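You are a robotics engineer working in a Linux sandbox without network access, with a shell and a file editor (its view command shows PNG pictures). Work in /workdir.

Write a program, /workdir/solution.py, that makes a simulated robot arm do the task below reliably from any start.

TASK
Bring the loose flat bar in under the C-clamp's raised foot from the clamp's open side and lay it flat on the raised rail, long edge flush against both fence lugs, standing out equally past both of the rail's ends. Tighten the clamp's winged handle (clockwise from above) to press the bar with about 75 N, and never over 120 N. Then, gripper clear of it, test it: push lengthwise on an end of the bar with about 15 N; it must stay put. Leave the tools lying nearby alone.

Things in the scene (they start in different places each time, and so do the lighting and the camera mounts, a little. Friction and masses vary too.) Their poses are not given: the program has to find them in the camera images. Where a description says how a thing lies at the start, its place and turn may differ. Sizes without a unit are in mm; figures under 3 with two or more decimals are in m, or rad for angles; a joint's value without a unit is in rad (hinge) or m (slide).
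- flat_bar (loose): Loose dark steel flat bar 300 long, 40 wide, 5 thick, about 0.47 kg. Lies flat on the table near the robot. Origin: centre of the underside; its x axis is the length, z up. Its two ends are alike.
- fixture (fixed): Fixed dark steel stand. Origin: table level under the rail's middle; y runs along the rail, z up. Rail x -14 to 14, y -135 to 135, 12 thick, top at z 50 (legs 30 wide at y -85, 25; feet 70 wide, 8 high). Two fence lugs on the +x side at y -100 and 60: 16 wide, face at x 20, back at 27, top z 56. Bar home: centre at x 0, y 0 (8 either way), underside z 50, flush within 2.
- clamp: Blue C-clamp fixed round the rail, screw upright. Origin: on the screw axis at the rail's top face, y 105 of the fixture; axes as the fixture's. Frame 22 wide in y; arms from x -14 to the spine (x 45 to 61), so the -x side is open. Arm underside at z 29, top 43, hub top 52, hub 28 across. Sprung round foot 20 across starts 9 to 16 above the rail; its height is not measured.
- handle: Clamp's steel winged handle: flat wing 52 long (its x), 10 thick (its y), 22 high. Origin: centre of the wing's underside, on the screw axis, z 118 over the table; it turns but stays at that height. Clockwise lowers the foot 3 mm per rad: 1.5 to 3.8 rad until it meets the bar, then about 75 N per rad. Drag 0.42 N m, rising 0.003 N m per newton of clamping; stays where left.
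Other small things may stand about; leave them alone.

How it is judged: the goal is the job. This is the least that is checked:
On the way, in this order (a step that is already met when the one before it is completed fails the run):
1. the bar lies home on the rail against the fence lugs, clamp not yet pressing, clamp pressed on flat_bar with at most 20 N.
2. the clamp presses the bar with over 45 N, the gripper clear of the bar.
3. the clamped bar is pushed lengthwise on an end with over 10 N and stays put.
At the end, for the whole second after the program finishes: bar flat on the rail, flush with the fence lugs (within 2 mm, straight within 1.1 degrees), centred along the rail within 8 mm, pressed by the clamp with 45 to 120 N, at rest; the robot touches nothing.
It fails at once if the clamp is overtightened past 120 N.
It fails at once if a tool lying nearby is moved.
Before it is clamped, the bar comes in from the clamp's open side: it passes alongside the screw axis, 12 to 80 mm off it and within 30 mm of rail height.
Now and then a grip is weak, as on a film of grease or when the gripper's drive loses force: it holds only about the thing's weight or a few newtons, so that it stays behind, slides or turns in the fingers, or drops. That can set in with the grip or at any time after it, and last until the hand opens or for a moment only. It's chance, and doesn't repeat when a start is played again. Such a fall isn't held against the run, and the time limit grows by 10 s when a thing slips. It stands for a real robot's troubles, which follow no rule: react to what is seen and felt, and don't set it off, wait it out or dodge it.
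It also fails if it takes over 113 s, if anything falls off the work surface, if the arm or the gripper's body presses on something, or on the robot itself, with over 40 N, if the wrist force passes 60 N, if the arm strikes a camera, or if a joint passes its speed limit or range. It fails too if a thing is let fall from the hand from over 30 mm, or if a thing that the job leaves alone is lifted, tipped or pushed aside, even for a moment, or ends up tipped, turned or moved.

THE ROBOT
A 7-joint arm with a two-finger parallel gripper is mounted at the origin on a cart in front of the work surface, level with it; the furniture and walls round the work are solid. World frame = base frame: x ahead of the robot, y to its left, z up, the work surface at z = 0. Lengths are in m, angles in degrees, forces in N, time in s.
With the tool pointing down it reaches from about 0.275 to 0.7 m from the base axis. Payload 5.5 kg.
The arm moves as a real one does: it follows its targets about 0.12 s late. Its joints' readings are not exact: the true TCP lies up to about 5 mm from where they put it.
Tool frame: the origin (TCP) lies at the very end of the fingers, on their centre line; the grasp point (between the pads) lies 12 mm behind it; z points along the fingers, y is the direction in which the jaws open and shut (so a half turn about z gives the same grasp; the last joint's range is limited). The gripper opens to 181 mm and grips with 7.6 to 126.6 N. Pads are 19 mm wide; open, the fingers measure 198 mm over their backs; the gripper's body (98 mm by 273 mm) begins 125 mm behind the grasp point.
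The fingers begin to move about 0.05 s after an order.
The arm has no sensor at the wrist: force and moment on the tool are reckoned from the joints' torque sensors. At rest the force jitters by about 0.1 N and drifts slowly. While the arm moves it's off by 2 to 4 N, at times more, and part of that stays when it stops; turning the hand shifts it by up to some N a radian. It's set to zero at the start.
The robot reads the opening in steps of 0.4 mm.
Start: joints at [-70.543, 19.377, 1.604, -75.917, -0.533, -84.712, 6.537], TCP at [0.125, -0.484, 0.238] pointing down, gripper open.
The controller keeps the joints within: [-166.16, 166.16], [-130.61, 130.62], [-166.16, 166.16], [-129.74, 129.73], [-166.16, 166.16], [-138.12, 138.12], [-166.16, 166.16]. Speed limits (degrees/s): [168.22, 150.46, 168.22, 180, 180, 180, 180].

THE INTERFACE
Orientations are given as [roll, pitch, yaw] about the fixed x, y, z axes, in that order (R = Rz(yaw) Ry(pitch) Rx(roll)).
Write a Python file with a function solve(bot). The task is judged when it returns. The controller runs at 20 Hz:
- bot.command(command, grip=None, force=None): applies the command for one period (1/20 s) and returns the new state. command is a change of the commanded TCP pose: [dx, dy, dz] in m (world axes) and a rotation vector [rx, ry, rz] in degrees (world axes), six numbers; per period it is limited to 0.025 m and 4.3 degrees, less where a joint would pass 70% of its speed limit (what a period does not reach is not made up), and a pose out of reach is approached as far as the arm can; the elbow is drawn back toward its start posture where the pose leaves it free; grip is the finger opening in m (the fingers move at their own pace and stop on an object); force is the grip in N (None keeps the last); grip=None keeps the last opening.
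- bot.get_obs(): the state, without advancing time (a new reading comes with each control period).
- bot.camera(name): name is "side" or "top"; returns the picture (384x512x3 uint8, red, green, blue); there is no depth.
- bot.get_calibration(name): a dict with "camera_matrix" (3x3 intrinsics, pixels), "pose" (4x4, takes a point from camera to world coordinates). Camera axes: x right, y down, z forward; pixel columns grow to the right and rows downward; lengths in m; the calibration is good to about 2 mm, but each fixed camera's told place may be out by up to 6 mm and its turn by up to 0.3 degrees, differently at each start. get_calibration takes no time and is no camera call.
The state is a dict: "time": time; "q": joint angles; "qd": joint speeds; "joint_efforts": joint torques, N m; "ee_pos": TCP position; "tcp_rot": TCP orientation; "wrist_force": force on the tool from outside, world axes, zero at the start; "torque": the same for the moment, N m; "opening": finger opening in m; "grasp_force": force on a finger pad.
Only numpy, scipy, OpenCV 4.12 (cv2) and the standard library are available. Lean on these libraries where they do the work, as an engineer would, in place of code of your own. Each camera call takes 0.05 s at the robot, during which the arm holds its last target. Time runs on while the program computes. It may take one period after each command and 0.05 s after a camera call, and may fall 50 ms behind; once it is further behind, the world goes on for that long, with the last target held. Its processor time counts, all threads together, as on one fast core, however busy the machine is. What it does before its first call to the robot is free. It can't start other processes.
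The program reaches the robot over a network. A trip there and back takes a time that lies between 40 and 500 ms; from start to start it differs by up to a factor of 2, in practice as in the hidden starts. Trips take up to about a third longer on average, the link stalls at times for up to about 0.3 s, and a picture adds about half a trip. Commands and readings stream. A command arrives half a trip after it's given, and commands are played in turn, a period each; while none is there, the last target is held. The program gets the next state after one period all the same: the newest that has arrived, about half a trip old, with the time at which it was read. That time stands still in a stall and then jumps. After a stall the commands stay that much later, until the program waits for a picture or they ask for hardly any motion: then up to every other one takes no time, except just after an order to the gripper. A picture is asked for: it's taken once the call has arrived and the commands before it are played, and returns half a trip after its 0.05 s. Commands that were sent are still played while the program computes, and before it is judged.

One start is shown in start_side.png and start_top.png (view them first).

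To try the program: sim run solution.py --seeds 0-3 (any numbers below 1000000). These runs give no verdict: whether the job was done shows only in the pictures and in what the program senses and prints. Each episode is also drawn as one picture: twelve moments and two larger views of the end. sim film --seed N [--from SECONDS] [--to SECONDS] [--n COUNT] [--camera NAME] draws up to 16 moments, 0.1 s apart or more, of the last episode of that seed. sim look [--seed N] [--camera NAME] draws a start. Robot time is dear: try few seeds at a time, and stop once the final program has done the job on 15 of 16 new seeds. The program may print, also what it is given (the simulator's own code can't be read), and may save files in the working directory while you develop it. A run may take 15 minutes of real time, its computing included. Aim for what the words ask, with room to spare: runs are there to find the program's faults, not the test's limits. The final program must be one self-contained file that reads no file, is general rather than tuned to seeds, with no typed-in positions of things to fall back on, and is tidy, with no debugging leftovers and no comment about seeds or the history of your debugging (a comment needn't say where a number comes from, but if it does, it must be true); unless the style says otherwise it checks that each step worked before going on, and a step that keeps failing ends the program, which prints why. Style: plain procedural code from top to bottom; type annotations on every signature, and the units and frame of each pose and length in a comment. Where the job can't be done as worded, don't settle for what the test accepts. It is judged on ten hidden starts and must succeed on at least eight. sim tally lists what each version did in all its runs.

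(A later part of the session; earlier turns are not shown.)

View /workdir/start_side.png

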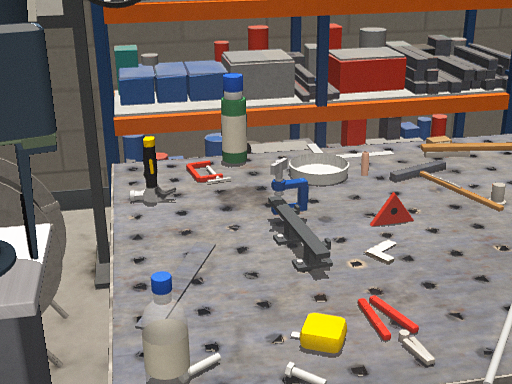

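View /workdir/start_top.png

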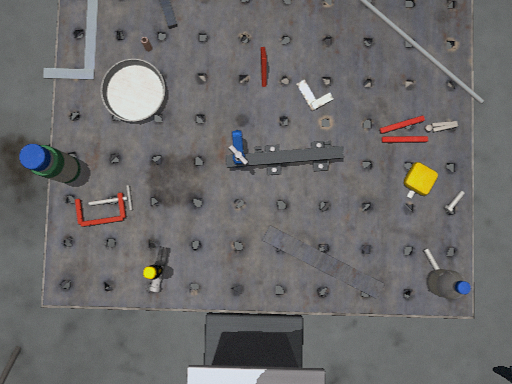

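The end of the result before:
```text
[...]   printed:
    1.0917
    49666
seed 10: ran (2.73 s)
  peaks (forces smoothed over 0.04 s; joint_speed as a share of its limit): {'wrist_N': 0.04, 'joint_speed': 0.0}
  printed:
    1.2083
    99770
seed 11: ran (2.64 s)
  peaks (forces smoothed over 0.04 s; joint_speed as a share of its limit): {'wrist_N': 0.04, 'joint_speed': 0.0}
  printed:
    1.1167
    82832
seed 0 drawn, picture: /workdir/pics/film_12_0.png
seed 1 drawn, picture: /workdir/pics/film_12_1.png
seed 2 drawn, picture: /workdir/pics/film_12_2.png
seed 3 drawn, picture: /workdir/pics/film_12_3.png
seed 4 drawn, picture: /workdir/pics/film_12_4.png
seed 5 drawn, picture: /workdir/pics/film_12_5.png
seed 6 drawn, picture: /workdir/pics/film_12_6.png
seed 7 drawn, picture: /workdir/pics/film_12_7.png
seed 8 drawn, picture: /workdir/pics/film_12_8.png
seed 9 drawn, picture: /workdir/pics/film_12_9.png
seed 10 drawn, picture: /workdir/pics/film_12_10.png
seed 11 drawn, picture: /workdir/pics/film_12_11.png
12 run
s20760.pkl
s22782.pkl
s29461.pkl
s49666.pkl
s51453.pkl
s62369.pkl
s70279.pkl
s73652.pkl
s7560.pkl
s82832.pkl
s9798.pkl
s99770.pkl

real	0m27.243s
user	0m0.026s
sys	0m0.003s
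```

```bash
cd /workdir; i=0; for k in 9798 7560 70279 22782 29461 73652 51453 20760 62369 49666 99770 82832; do mv data/s$k.pkl data/d$i.pkl; i=$((i+1)); done
cat > dev/v.py <<'E'
import pickle,cv2,numpy as np
def proj(c,P):
    T=np.linalg.inv(c['pose']);p=(T[:3,:3]@np.asarray(P,float).T).T+T[:3,3];u=p@c['camera_matrix'].T;return u[...,:2]/u[...,2:]
ts=[];ss=[]
for i in range(12):
    d=pickle.load(open(f'data/d{i}.pkl','rb'))
    print(i,np.abs(d['top'][0].astype(float)-d['top'][1]).std(),d['cal']['top']['pose'][:3,3],d['cal']['side']['pose'][:3,3],d['cal']['top']['camera_matrix'][0,0],d['obs']['ee_pos'])
    for n,L in(('top',ts),('side',ss)):
        im=d[n][0][...,::-1]; f=im.astype(float)
        b=cv2.GaussianBlur(f[...,0]-f[...,2],(0,0),3); 
        if n=='top': b[:80]=0;b[:,:120]=0;b[:,400:]=0
        else: b[:130]=0;b[250:]=0;b[:,:230]=0;b[130:160,:]*=.8
        y,x=np.unravel_index(b.argmax(),b.shape)
        c=im[y-35:y+45,x-25:x+135] if n=='top' else im[y-45:y+115,x-60:x+60]
        L.append(cv2.resize(c,None,fx=4,fy=4,interpolation=cv2.INTER_CUBIC))
cv2.imwrite('/tmp/t.png',np.vstack([np.hstack(ts[i*3:i*3+3]) for i in range(4)]))
cv2.imwrite('/tmp/s.png',np.vstack([np.hstack(ss[i*4:i*4+4]) for i in range(2)]))
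E
python3 dev/v.py
```

View /tmp/t.png

View /tmp/s.png

View /workdir/pics/film_12_0.png

```text
0 1.7975527871760726 [0.45097982 0.03332888 1.40474707] [ 0.33013544 -1.19081532  0.57825963] 597.1905766507185 [ 0.12503773 -0.48380943  0.23805576]
1 1.8313870422888494 [0.45075605 0.02263828 1.40026332] [ 0.34771774 -1.18582372  0.60146219] 597.1905766507185 [ 0.12503984 -0.48381768  0.23804272]
2 1.8255343825356678 [0.43702797 0.01511372 1.42913229] [ 0.35279682 -1.19087637  0.59654926] 597.1905766507185 [ 0.12505374 -0.48383044  0.23804852]
3 1.8320784733250388 [0.45227828 0.0146876  1.42404919] [ 0.32974943 -1.1933331   0.59324577] 597.1905766507185 [ 0.12505051 -0.48381575  0.23804755]
4 1.8474580809161092 [0.45294613 0.02084501 1.39686105] [ 0.33673487 -1.18455332  0.60202428] 597.1905766507185 [ 0.12504951 -0.48382442  0.23805143]
5 1.8833194535698305 [0.42736525 0.02102954 1.42686926] [ 0.35867357 -1.19601771  0.58734242] 597.1905766507185 [ 0.12504048 -0.48379752  0.23804649]
6 1.8860063945329624 [0.43514531 0.00230589 1.4277674 ] [ 0.33298331 -1.19587584  0.60247916] 597.1905766507185 [ 0.12502444 -0.48383314  0.2380565 ]
7 1.9298009297809757 [0.45207602 0.0315639  1.39698449] [ 0.33193514 -1.20983111  0.57251696] 597.1905766507185 [ 0.12502644 -0.48379861  0.2380352 ]
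8 1.8636013879741449 [0.42623691 0.02748285 1.4187254 ] [ 0.35863431 -1.18271454  0.59525685] 597.1905766507185 [ 0.125039   -0.48383532  0.23805721]
9 1.8450915938772614 [0.42496662 0.01623958 1.42411537] [ 0.34891063 -1.21055026  0.58518096] 597.1905766507185 [ 0.12506408 -0.48384187  0.23807115]
10 1.7848806670303983 [0.43997704 0.01730636 1.43062861] [ 0.3447443  -1.17056442  0.57810799] 597.1905766507185 [ 0.12504425 -0.48381677  0.23804233]
11 1.833426297344712 [0.42828324 0.01955168 1.39819421] [ 0.33539994 -1.19350574  0.58330581] 597.1905766507185 [ 0.12503938 -0.48380735  0.23803562]
```

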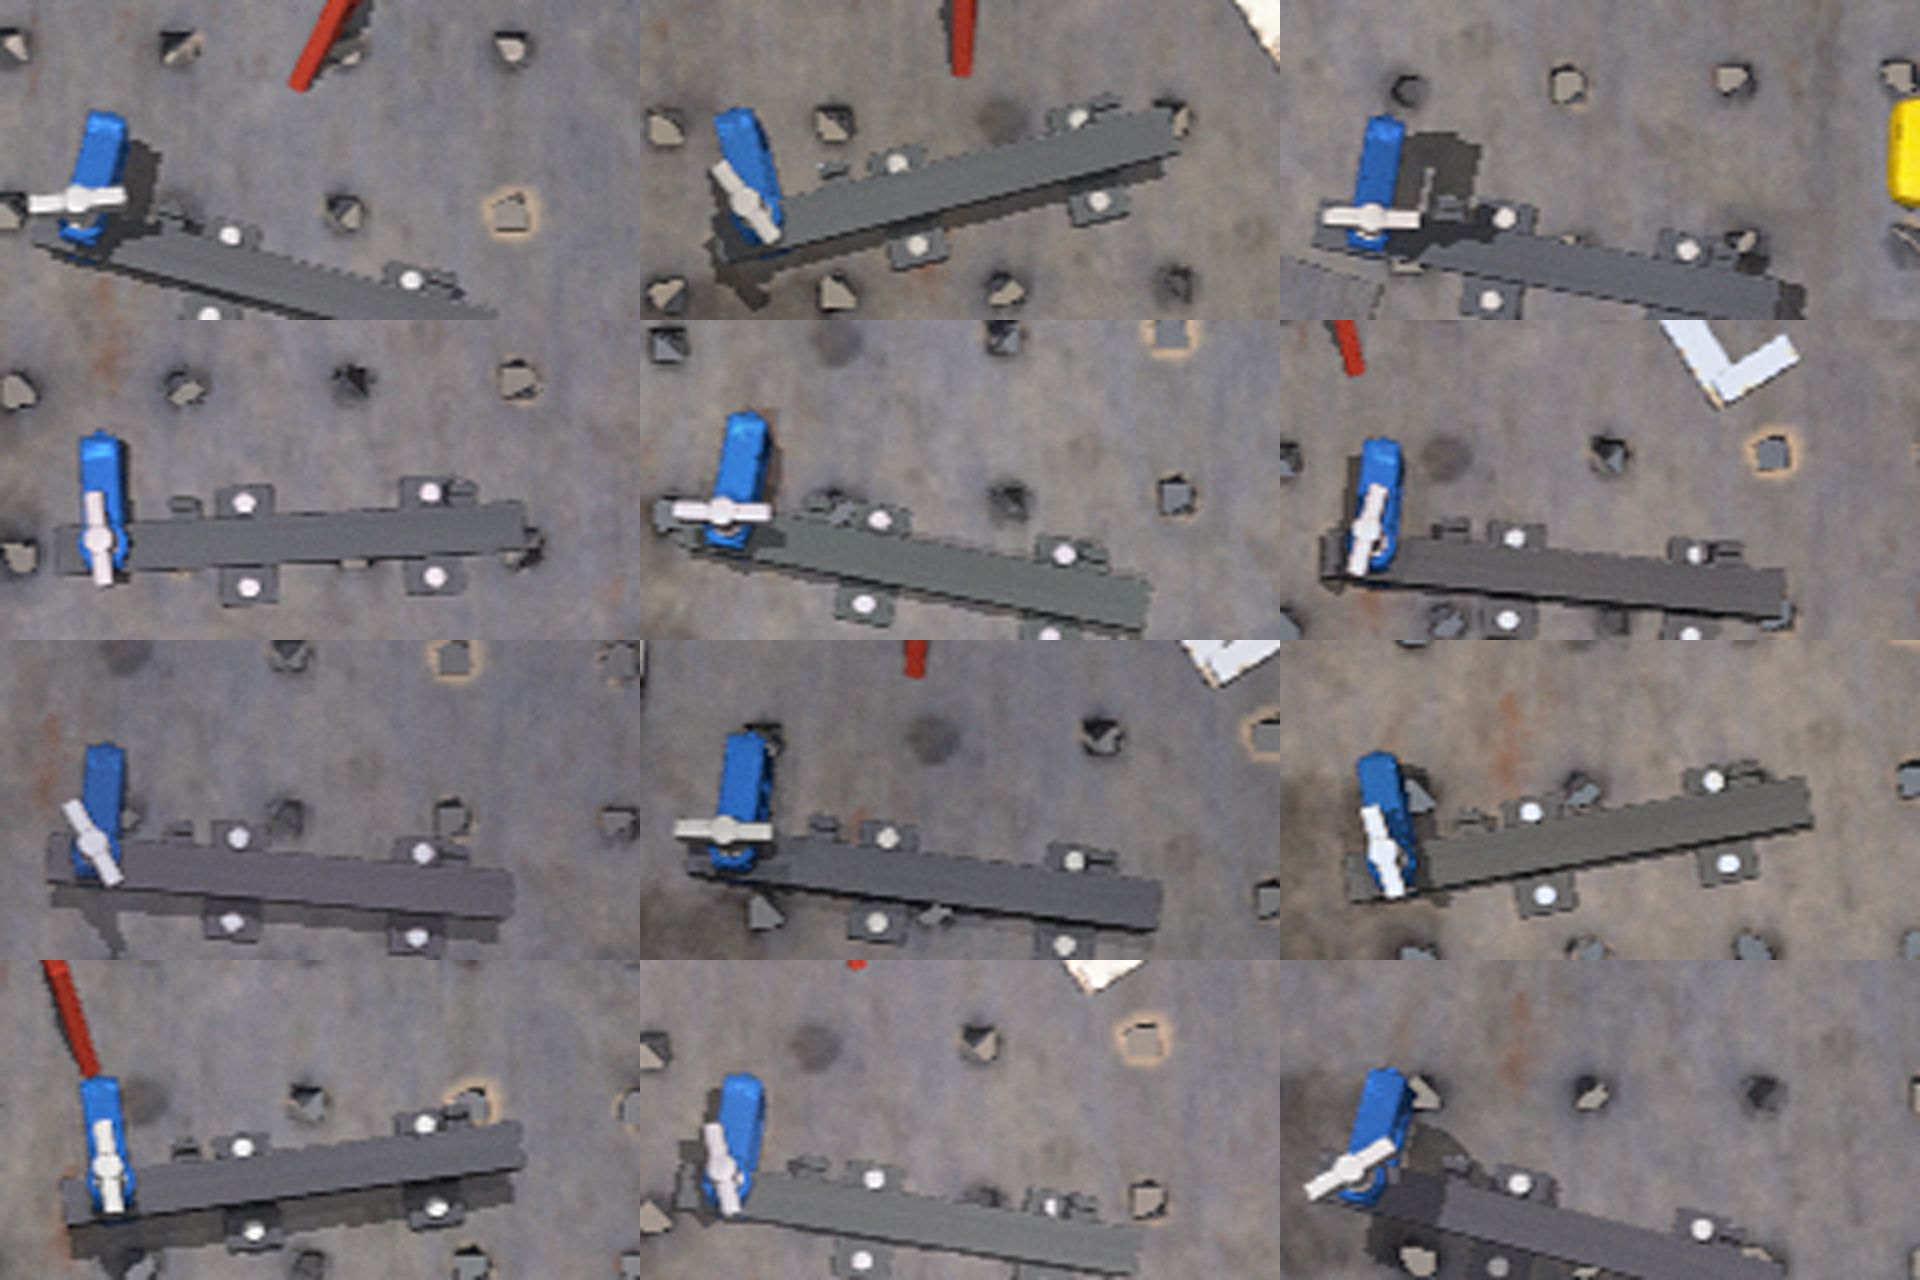

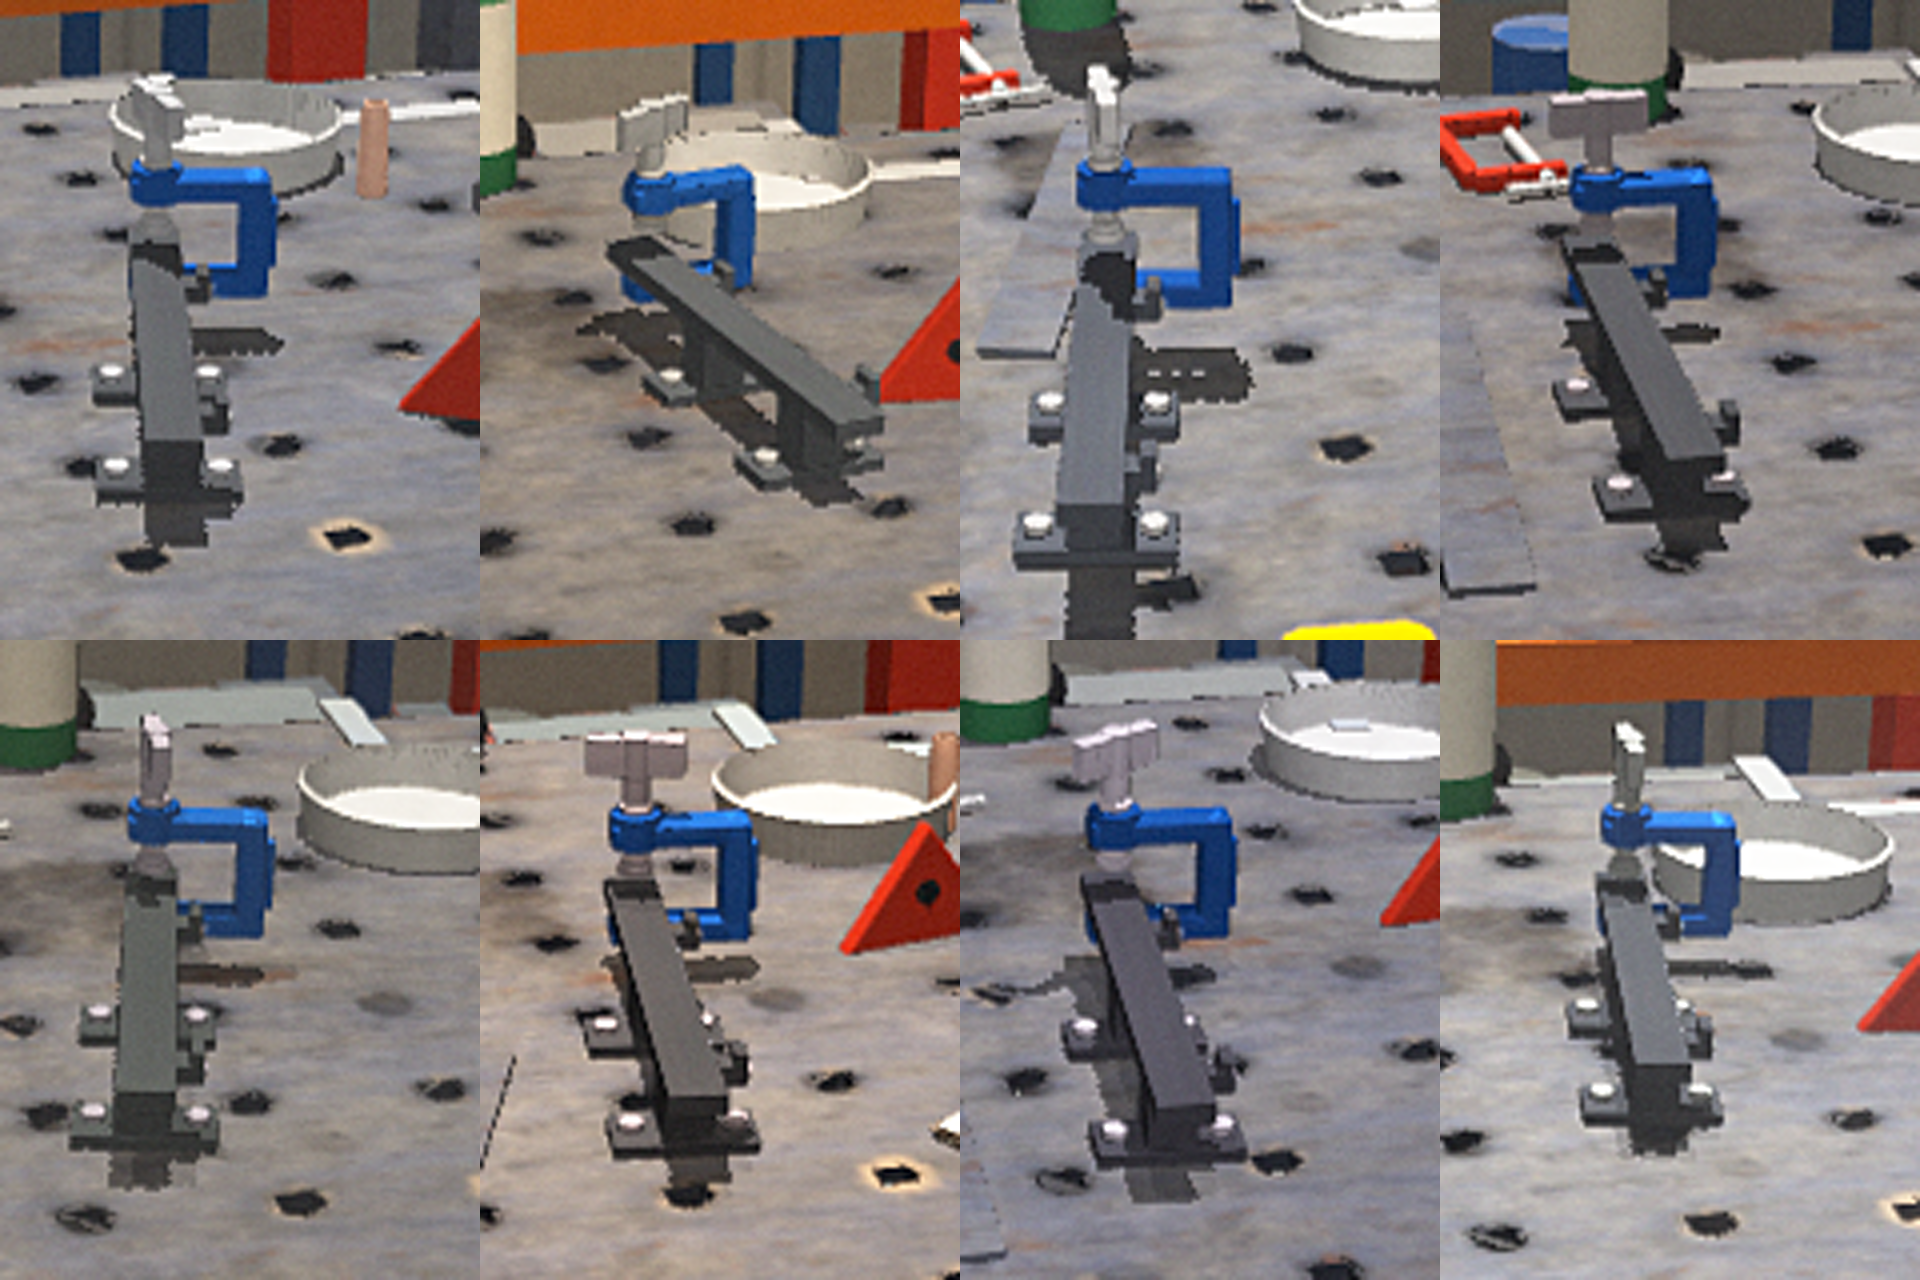

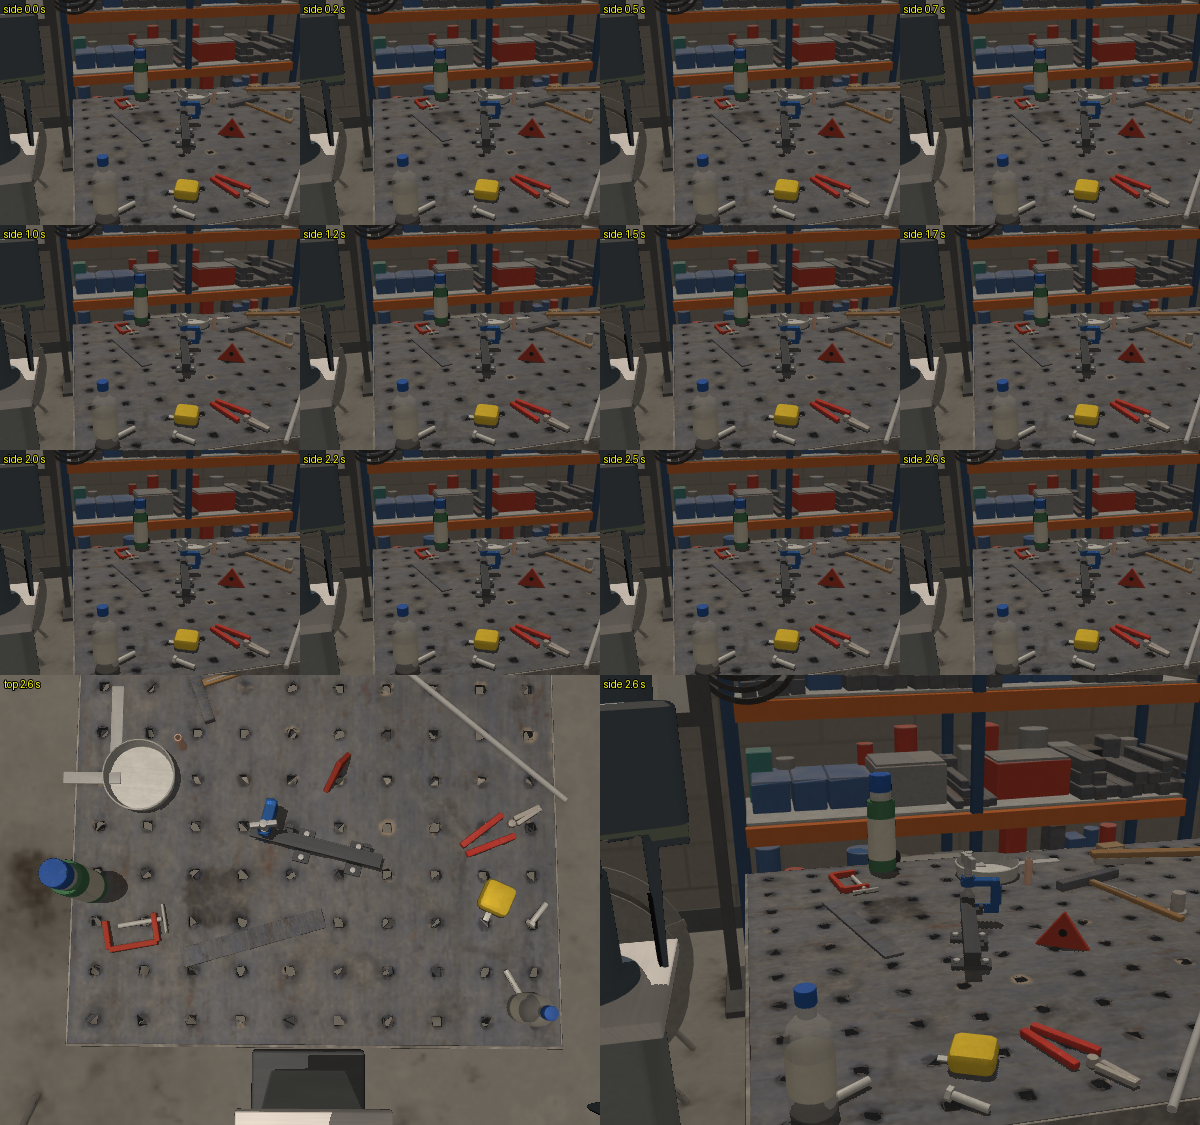

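```bash
cd /workdir; cat > dev/v2.py <<'E'
import pickle,cv2,numpy as np
def proj(c,P):
    T=np.linalg.inv(c['pose']);p=P@T[:3,:3].T+T[:3,3];u=p@c['camera_matrix'].T;return u[...,:2]/u[...,2:]
out={'top':[],'side':[]}
for i in range(12):
    d=pickle.load(open(f'data/d{i}.pkl','rb'))
    X,Y=np.meshgrid(np.arange(.62,.2,-.0012),np.arange(.38,-.38,-.0012),indexing='ij')
    P=np.stack([X,Y,0*X+.005],-1)
    for n in out:
        u=proj(d['cal'][n],P).astype(np.float32)
        im=cv2.remap(np.mean(d[n],0).astype(np.float32)[...,::-1],u[...,0],u[...,1],cv2.INTER_CUBIC)
        im=(im-np.median(im))*2.5+128
        out[n].append(np.clip(im,0,255).astype(np.uint8))
for n,ts in out.items(): cv2.imwrite(f'/tmp/{n}.png',np.vstack([np.hstack(ts[i*3:i*3+3]) for i in range(4)]))
E
python3 dev/v2.py
```

View /tmp/top.png

View /tmp/side.png

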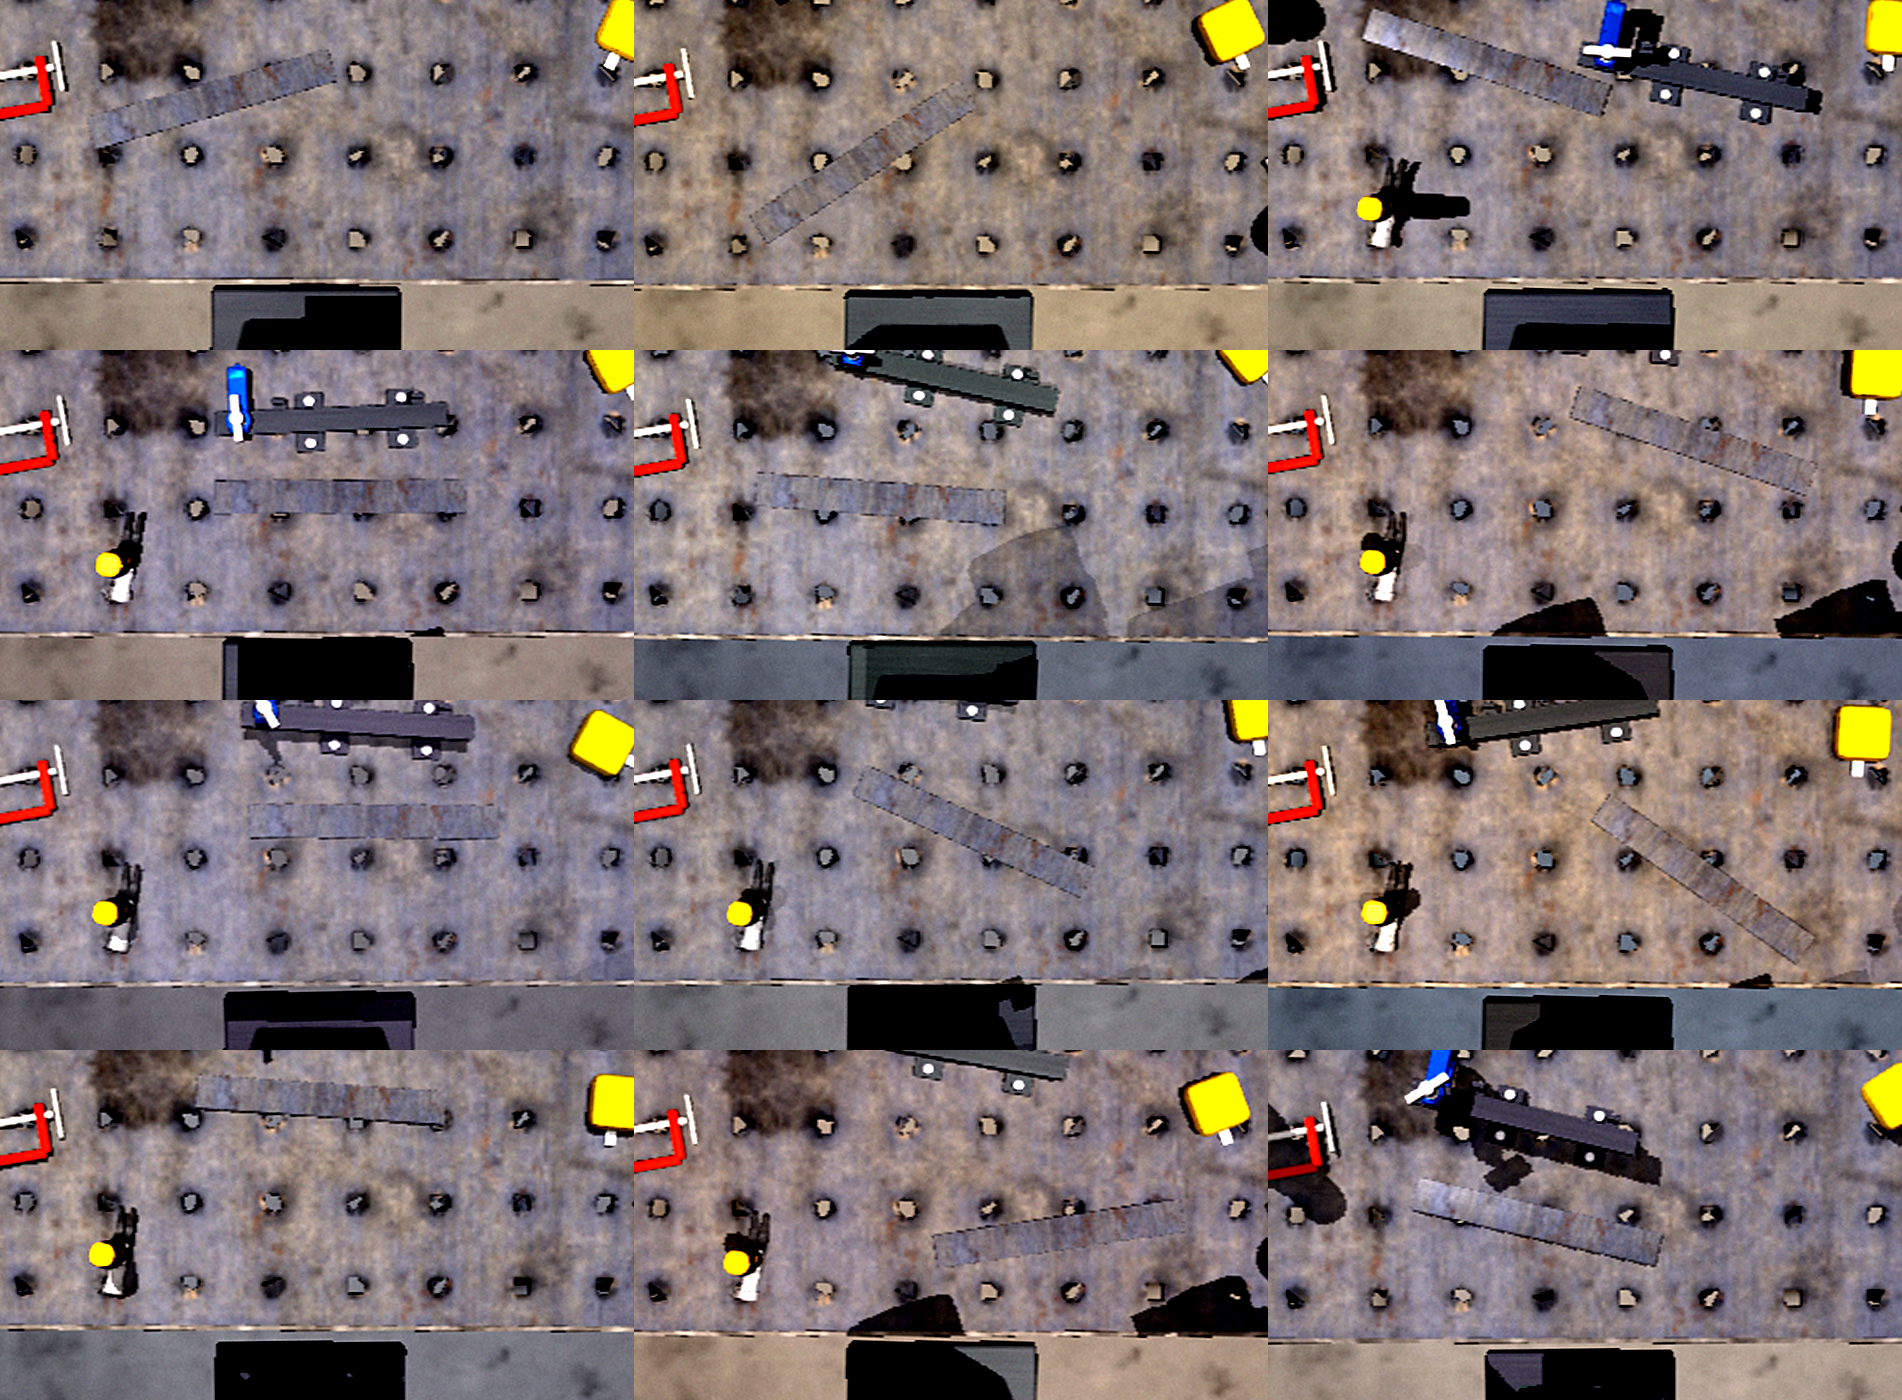

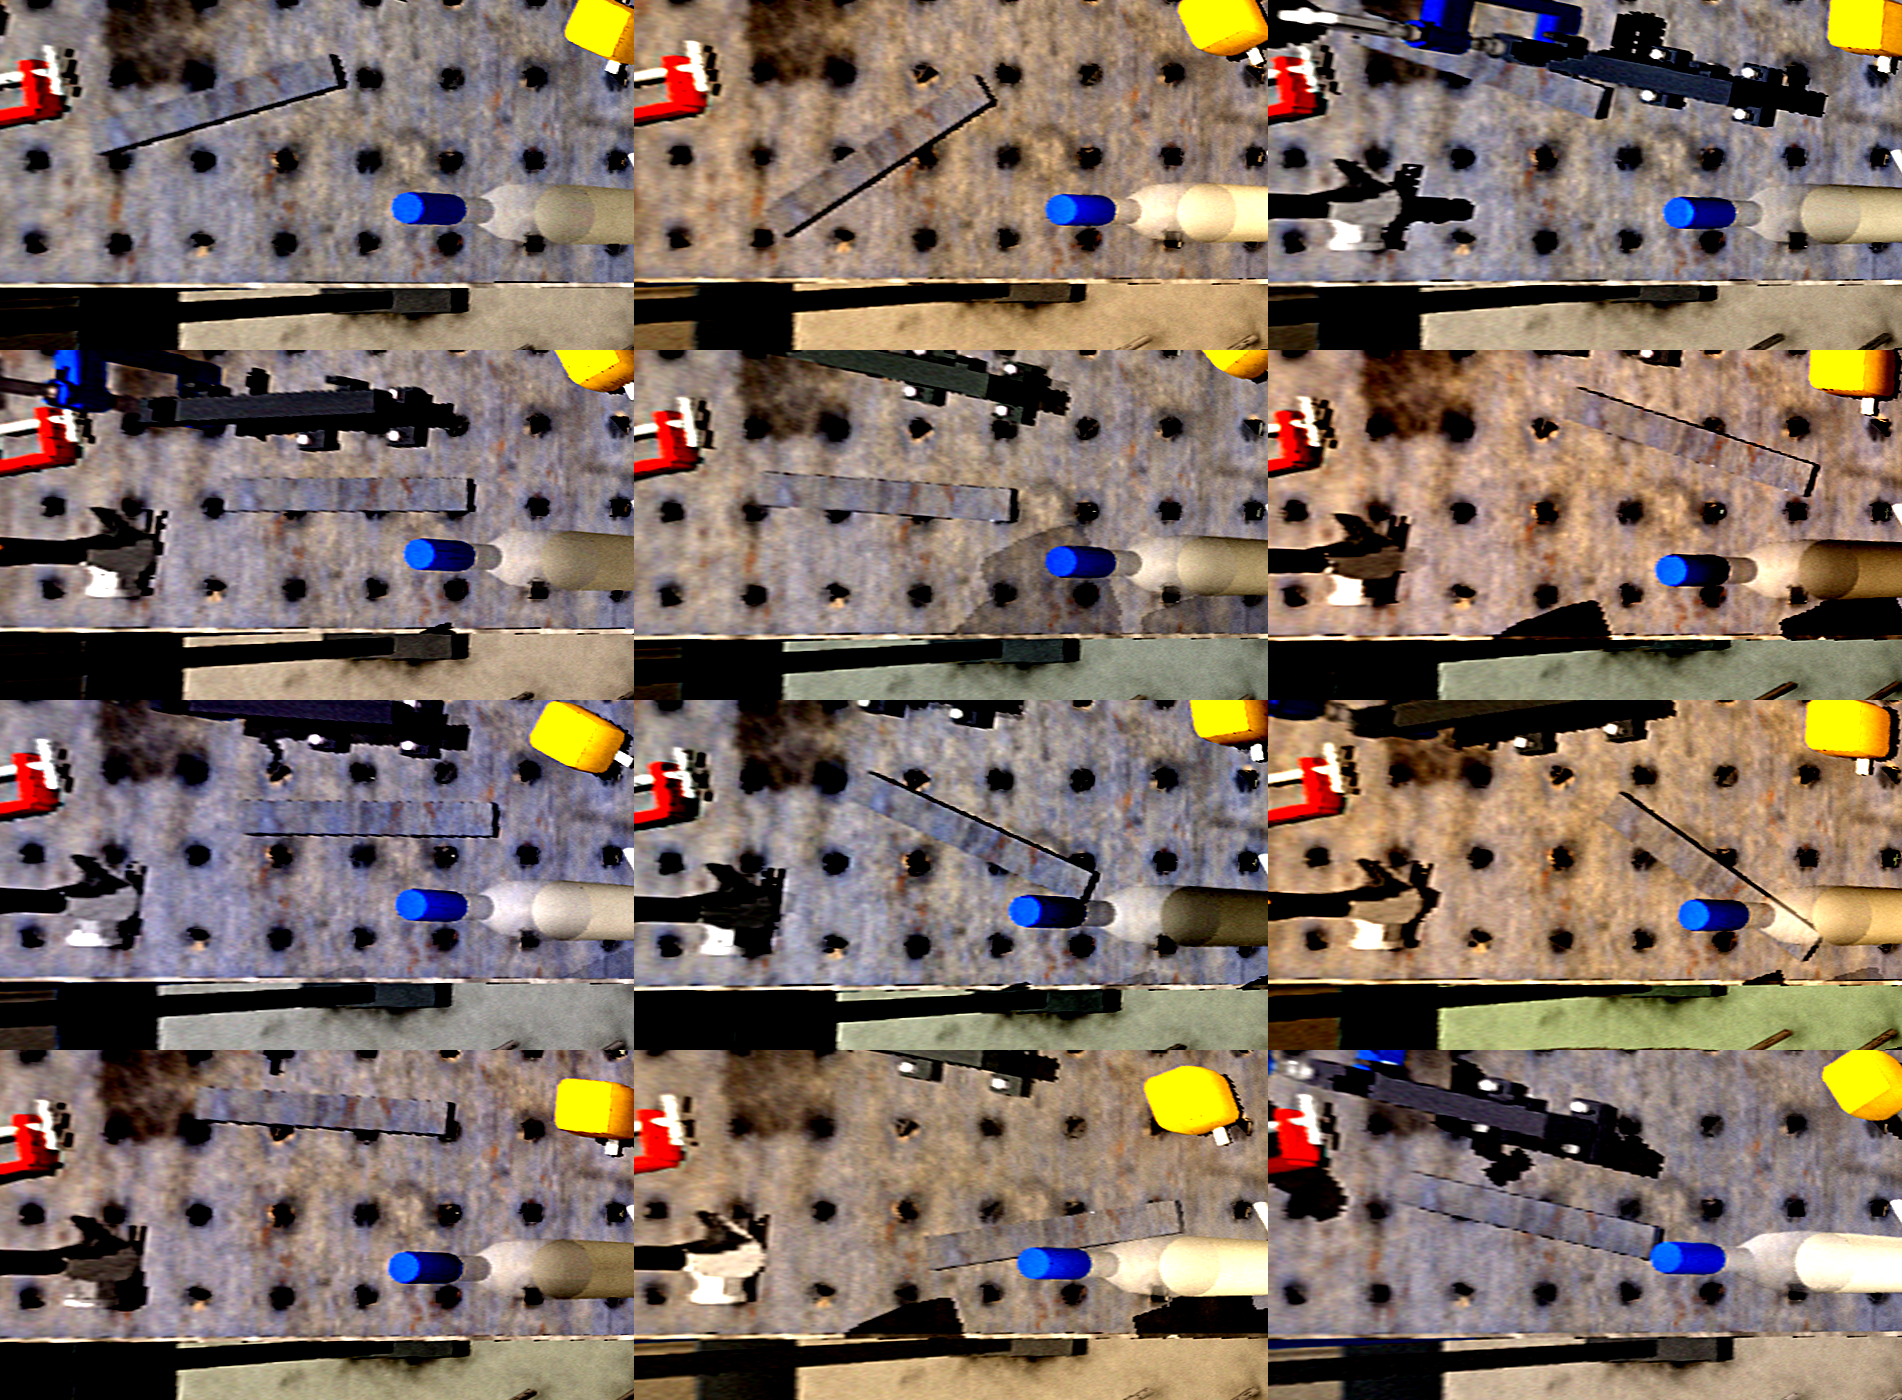

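```bash
cd /workdir; cat > dev/vis.py <<'E'
import numpy as np, cv2
from scipy import optimize
cv2.setNumThreads(1)
def rot2(a):
    c,s=np.cos(a),np.sin(a); return np.array([[c,-s],[s,c]])
def project(cal,P):
    T=np.linalg.inv(cal['pose']);u=(P@T[:3,:3].T+T[:3,3])@np.asarray(cal['camera_matrix']).T;return u[...,:2]/u[...,2:]
def plane_h(cal,pose,z):
    R=rot2(pose[2]); M=np.array([[R[0,0],R[0,1],pose[0]],[R[1,0],R[1,1],pose[1]],[0,0,z],[0,0,1]])
    return cal['camera_matrix']@np.linalg.inv(cal['pose'])[:3]@M
def rectify(img,cal,pose,z,half,res):
    nx,ny=int(round(half[0]/res)),int(round(half[1]/res))
    G=np.array([[res,0,-nx*res],[0,res,-ny*res],[0,0,1]])
    return cv2.warpPerspective(img,plane_h(cal,pose,z)@G,(2*nx+1,2*ny+1),flags=cv2.INTER_LINEAR|cv2.WARP_INVERSE_MAP,borderMode=cv2.BORDER_REPLICATE)
def backproject(cal,uv,z):
    p=np.linalg.solve(plane_h(cal,(0,0,0),z),[uv[0],uv[1],1]);return p[:2]/p[2]
def sample(img,uv):
    uv=uv.astype(np.float32); sh=uv.shape[:-1]; uv=uv.reshape(sh[0],-1,2)
    return cv2.remap(img,uv,None,cv2.INTER_LINEAR,borderMode=cv2.BORDER_REPLICATE).reshape(sh)
BOLTS=np.array([[x,y,.012] for x in(-.025,.025) for y in(-.085,.025)])
def place(poses,pts):
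    c,s=np.cos(poses[:,2:3]),np.sin(poses[:,2:3])
    return np.stack([poses[:,0:1]+c*pts[:,0]-s*pts[:,1],poses[:,1:2]+s*pts[:,0]+c*pts[:,1],0*c+pts[:,2]],-1)
def find_fixture(img,cal):
    grey=np.log(img.mean(2)+5)
    blue=((img[...,2]-img[...,0])/(img.sum(2)+30)>0.2).astype(np.uint8)
    spots=cv2.GaussianBlur(grey,(0,0),1.0)-cv2.GaussianBlur(grey,(0,0),3.0)
    bl=cv2.GaussianBlur(blue.astype(np.float32),(0,0),1)
    n,_,st,cen=cv2.connectedComponentsWithStats(cv2.morphologyEx(blue,cv2.MORPH_CLOSE,np.ones((7,7))))
    arm=np.array([[x,.105,.093] for x in(.03,.04,.05,.056)])
    best=(-1,None)
    for k in range(1,n):
        if not 50<st[k,4]<700: continue
        c=backproject(cal,cen[k],.093)
        a,dx,dy=[g.ravel() for g in np.meshgrid(np.radians(np.arange(-180,180,2.)),np.arange(.016,.047,.003),np.arange(.099,.112,.003))]
        poses=np.stack([c[0]-np.cos(a)*dx+np.sin(a)*dy,c[1]-np.sin(a)*dx-np.cos(a)*dy,a],1)
        sc=np.clip(sample(spots,project(cal,place(poses,BOLTS))),-.1,.3).mean(1)*sample(bl,project(cal,place(poses,arm))).mean(1)
        if sc.max()>best[0]: best=(sc.max(),poses[sc.argmax()])
    pts=np.vstack([BOLTS])
    f=lambda p:-sample_f(spots,project(cal,place(p[None]*[1e-3,1e-3,1e-2]+best[1],pts))[0]).mean()
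    r=optimize.minimize(f,np.zeros(3),method='Nelder-Mead',options=dict(initial_simplex=np.vstack([np.zeros(3),np.eye(3)*1.5]),xatol=.02,fatol=1e-4))
    return best[1]+r.x*[1e-3,1e-3,1e-2],best[0],-r.fun
from scipy import ndimage
def sample_f(img,uv):
    return ndimage.map_coordinates(img,[uv[...,1],uv[...,0]],order=3,prefilter=False,mode='nearest')
def find_wing(img,cal,fix):
    c=fix[:2]+rot2(fix[2])@[0,.105]
    white=np.log(img.min(2)+5)
    best=(-9,)
    T=np.full((19,53),-10/8,np.float32);T[4:15]=10/11
    for a in np.radians(np.arange(0,180,3.)):
        r=rectify(white,cal,(*c,a),.14,(.034,.017),.001)
        T=np.zeros((23,57),np.float32);T[7:16,2:55]=1
        m=cv2.matchTemplate(r,T,cv2.TM_CCOEFF_NORMED)
        _,v,_,(i,j)=cv2.minMaxLoc(m)
        if v>best[0]: best=(v,a,rot2(a-fix[2])@[i-6,j-6])
    return best
def bar_map(grey,cal,pose,z,half,res):
    r=rectify(grey,cal,pose,z,half,res)
    def evid(a,ax,ln):
        k=int(round(ln/res))|1
        a=cv2.blur(a,(k,1) if ax==0 else (1,k))
        d=max(1,int(round(.002/res)))
        lo,hi=np.roll(a,d,ax),np.roll(a,-d,ax)
        e=np.maximum(lo+hi-2*a,0)+0.5*np.abs(hi-lo)
        return np.minimum(e,0.12)/0.12
    L=int(round(.15/res));W=int(round(.02/res))
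    el=cv2.blur(evid(r,0,.03),(2*L+1,1)); ee=cv2.blur(evid(r,1,.02),(1,2*W-int(.008/res)+1))
    a,b=np.roll(el,W,0),np.roll(el,-W,0); c,d=np.roll(ee,L,1),np.roll(ee,-L,1)
    inner=cv2.blur(el,(1,2*W-int(.012/res)+1))
    s=np.minimum(a,b)*.5+(a+b)*.25+.2*(c+d)-inner
    return s[W+3:-W-3,L+3:-L-3]
def find_bar(img,cal,c,half,z,angles,res):
    grey=np.log(img.mean(2)+5); out=[]
    for a in angles:
        s=bar_map(grey,cal,(*c,a),z,(half[0]+.15+3*res,half[1]+.02+3*res),res)
        _,v,_,(i,j)=cv2.minMaxLoc(s)
        p=c+rot2(a)@(np.array([i-(s.shape[1]-1)/2,j-(s.shape[0]-1)/2])*res)
        out.append((v,*p,a))
    return np.array(sorted(out,reverse=True))
if __name__=='__main__':
    import pickle,time,glob
    ims=[]
    for i in range(len(glob.glob('data/d*.pkl'))):
        d=pickle.load(open(f'data/d{i}.pkl','rb'));img=np.mean(d['top'],0).astype(np.float32);cal=d['cal']['top']
        t=time.process_time();fx,s0,s1=find_fixture(img,cal);t1=time.process_time();w=find_wing(img,cal,fx);t2=time.process_time()
        o=find_bar(img,cal,np.array([.45,0]),(.25,.25),.005,np.radians(np.arange(0,180,1.)),.002);b=o[0]
        sec=[x for x in o if np.hypot(*(x[1:3]-b[1:3]))>.06 or abs(np.sin(x[3]-b[3]))>.15][0]
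        b2=find_bar(img,cal,b[1:3],(.02,.004),.005,b[3]+np.radians(np.arange(-1,1.1,.2)),.001)[0]
        t3=time.process_time()
        print(i,fx[:2].round(4),np.degrees(fx[2]).round(1),round(s0,2),round(s1,2),'wing',round(w[0],2),np.degrees(w[1]).round(),w[2].round(1),'bar',b.round(3),sec.round(2),b2.round(3),np.round([t1-t,t2-t1,t3-t2],2))
        r=rectify(img,cal,b2[1:],.005,(.19,.04),.0006)[...,::-1];r=np.clip((r-np.median(r))*3+128,0,255).astype(np.uint8).copy()
        h,w_=r.shape[:2]
        for sx in(-1,1):
            for sy in(-1,1): cv2.circle(r,(w_//2+sx*250,h//2+int(sy*33)),2,(0,0,255),-1)
        ims.append(r)
    cv2.imwrite('/tmp/b.png',np.vstack([np.hstack(ims[i*2:i*2+2]) for i in range(len(ims)//2)]))
E
python3 dev/vis.py
```

View /tmp/b.png

```text
0 [ 0.6868 -0.0007] -14.1 0.3 0.47 wing 0.75 96.0 [0. 0.] bar [0.886 0.502 0.125 1.85 ] [0.66 0.26 0.05 1.55] [0.964 0.501 0.126 1.847] [0.05 0.03 0.51]
1 [0.6809 0.0894] 13.1 0.3 0.44 wing 0.77 36.0 [ 0.4 -0.9] bar [1.032 0.426 0.106 2.147] [ 0.74  0.25 -0.03  1.59] [1.068 0.427 0.105 2.15 ] [0.04 0.03 0.47]
2 [ 0.5262 -0.1254] -11.7 0.3 0.47 wing 0.76 87.0 [0. 0.] bar [1.254 0.545 0.118 1.257] [ 0.8   0.25 -0.03  1.57] [1.268 0.546 0.118 1.253] [0.04 0.03 0.51]
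3 [ 0.5347 -0.0163] 2.5 0.29 0.48 wing 0.74 6.0 [-0.1  1. ] bar [ 0.834  0.444 -0.028  1.571] [0.67 0.25 0.04 1.54] [ 0.952  0.445 -0.029  1.574] [0.04 0.03 0.55]
4 [0.5848 0.0089] -12.4 0.3 0.49 wing 0.78 87.0 [-0.8 -1.2] bar [1.049 0.442 0.085 1.501] [0.69 0.25 0.05 1.55] [1.113 0.442 0.085 1.494] [0.04 0.03 0.56]
5 [ 0.6487 -0.0135] -6.2 0.23 0.49 wing 0.79 165.0 [ 0.8 -1.1] bar [ 1.06   0.511 -0.129  1.257] [0.69 0.24 0.04 1.57] [ 1.15   0.512 -0.13   1.25 ] [0.04 0.03 0.52]
6 [ 0.5899 -0.0472] -3.4 0.3 0.51 wing 0.78 30.0 [0.8 0.6] bar [ 0.801  0.475 -0.068  1.553] [0.73 0.26 0.03 1.57] [ 0.935  0.475 -0.068  1.564] [0.04 0.03 0.52]
7 [0.6435 0.056 ] -7.6 0.3 0.49 wing 0.71 87.0 [-1.  -0.1] bar [ 1.066  0.462 -0.027  1.152] [0.61 0.65 0.01 1.47] [ 1.125  0.463 -0.028  1.148] [0.04 0.03 0.47]
8 [0.5939 0.0505] 8.2 0.3 0.52 wing 0.77 15.0 [0. 0.] bar [ 1.082  0.406 -0.143  0.96 ] [0.67 0.61 0.01 1.73] [ 1.145  0.405 -0.142  0.96 ] [0.04 0.03 0.47]
9 [ 0.6845 -0.0377] 7.9 0.24 0.56 wing 0.79 9.0 [1. 0.] bar [ 0.937  0.56  -0.006  1.501] [ 0.7   0.25 -0.03  1.59] [ 1.02   0.561 -0.006  1.501] [0.04 0.03 0.49]
10 [ 6.172e-01 -6.000e-04] -10.0 0.29 0.38 wing 0.78 12.0 [ 0.7 -1.9] bar [ 0.691  0.4   -0.13   1.71 ] [ 0.64  0.63 -0.01  1.38] [ 0.901  0.401 -0.13   1.717] [0.04 0.03 0.55]
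11 [0.536  0.0715] -13.4 0.3 0.49 wing 0.8 123.0 [0.7 0.7] bar [0.899 0.414 0.058 1.344] [ 0.66  0.24 -0.03  1.59] [1.058 0.415 0.057 1.344] [0.04 0.03 0.48]
```

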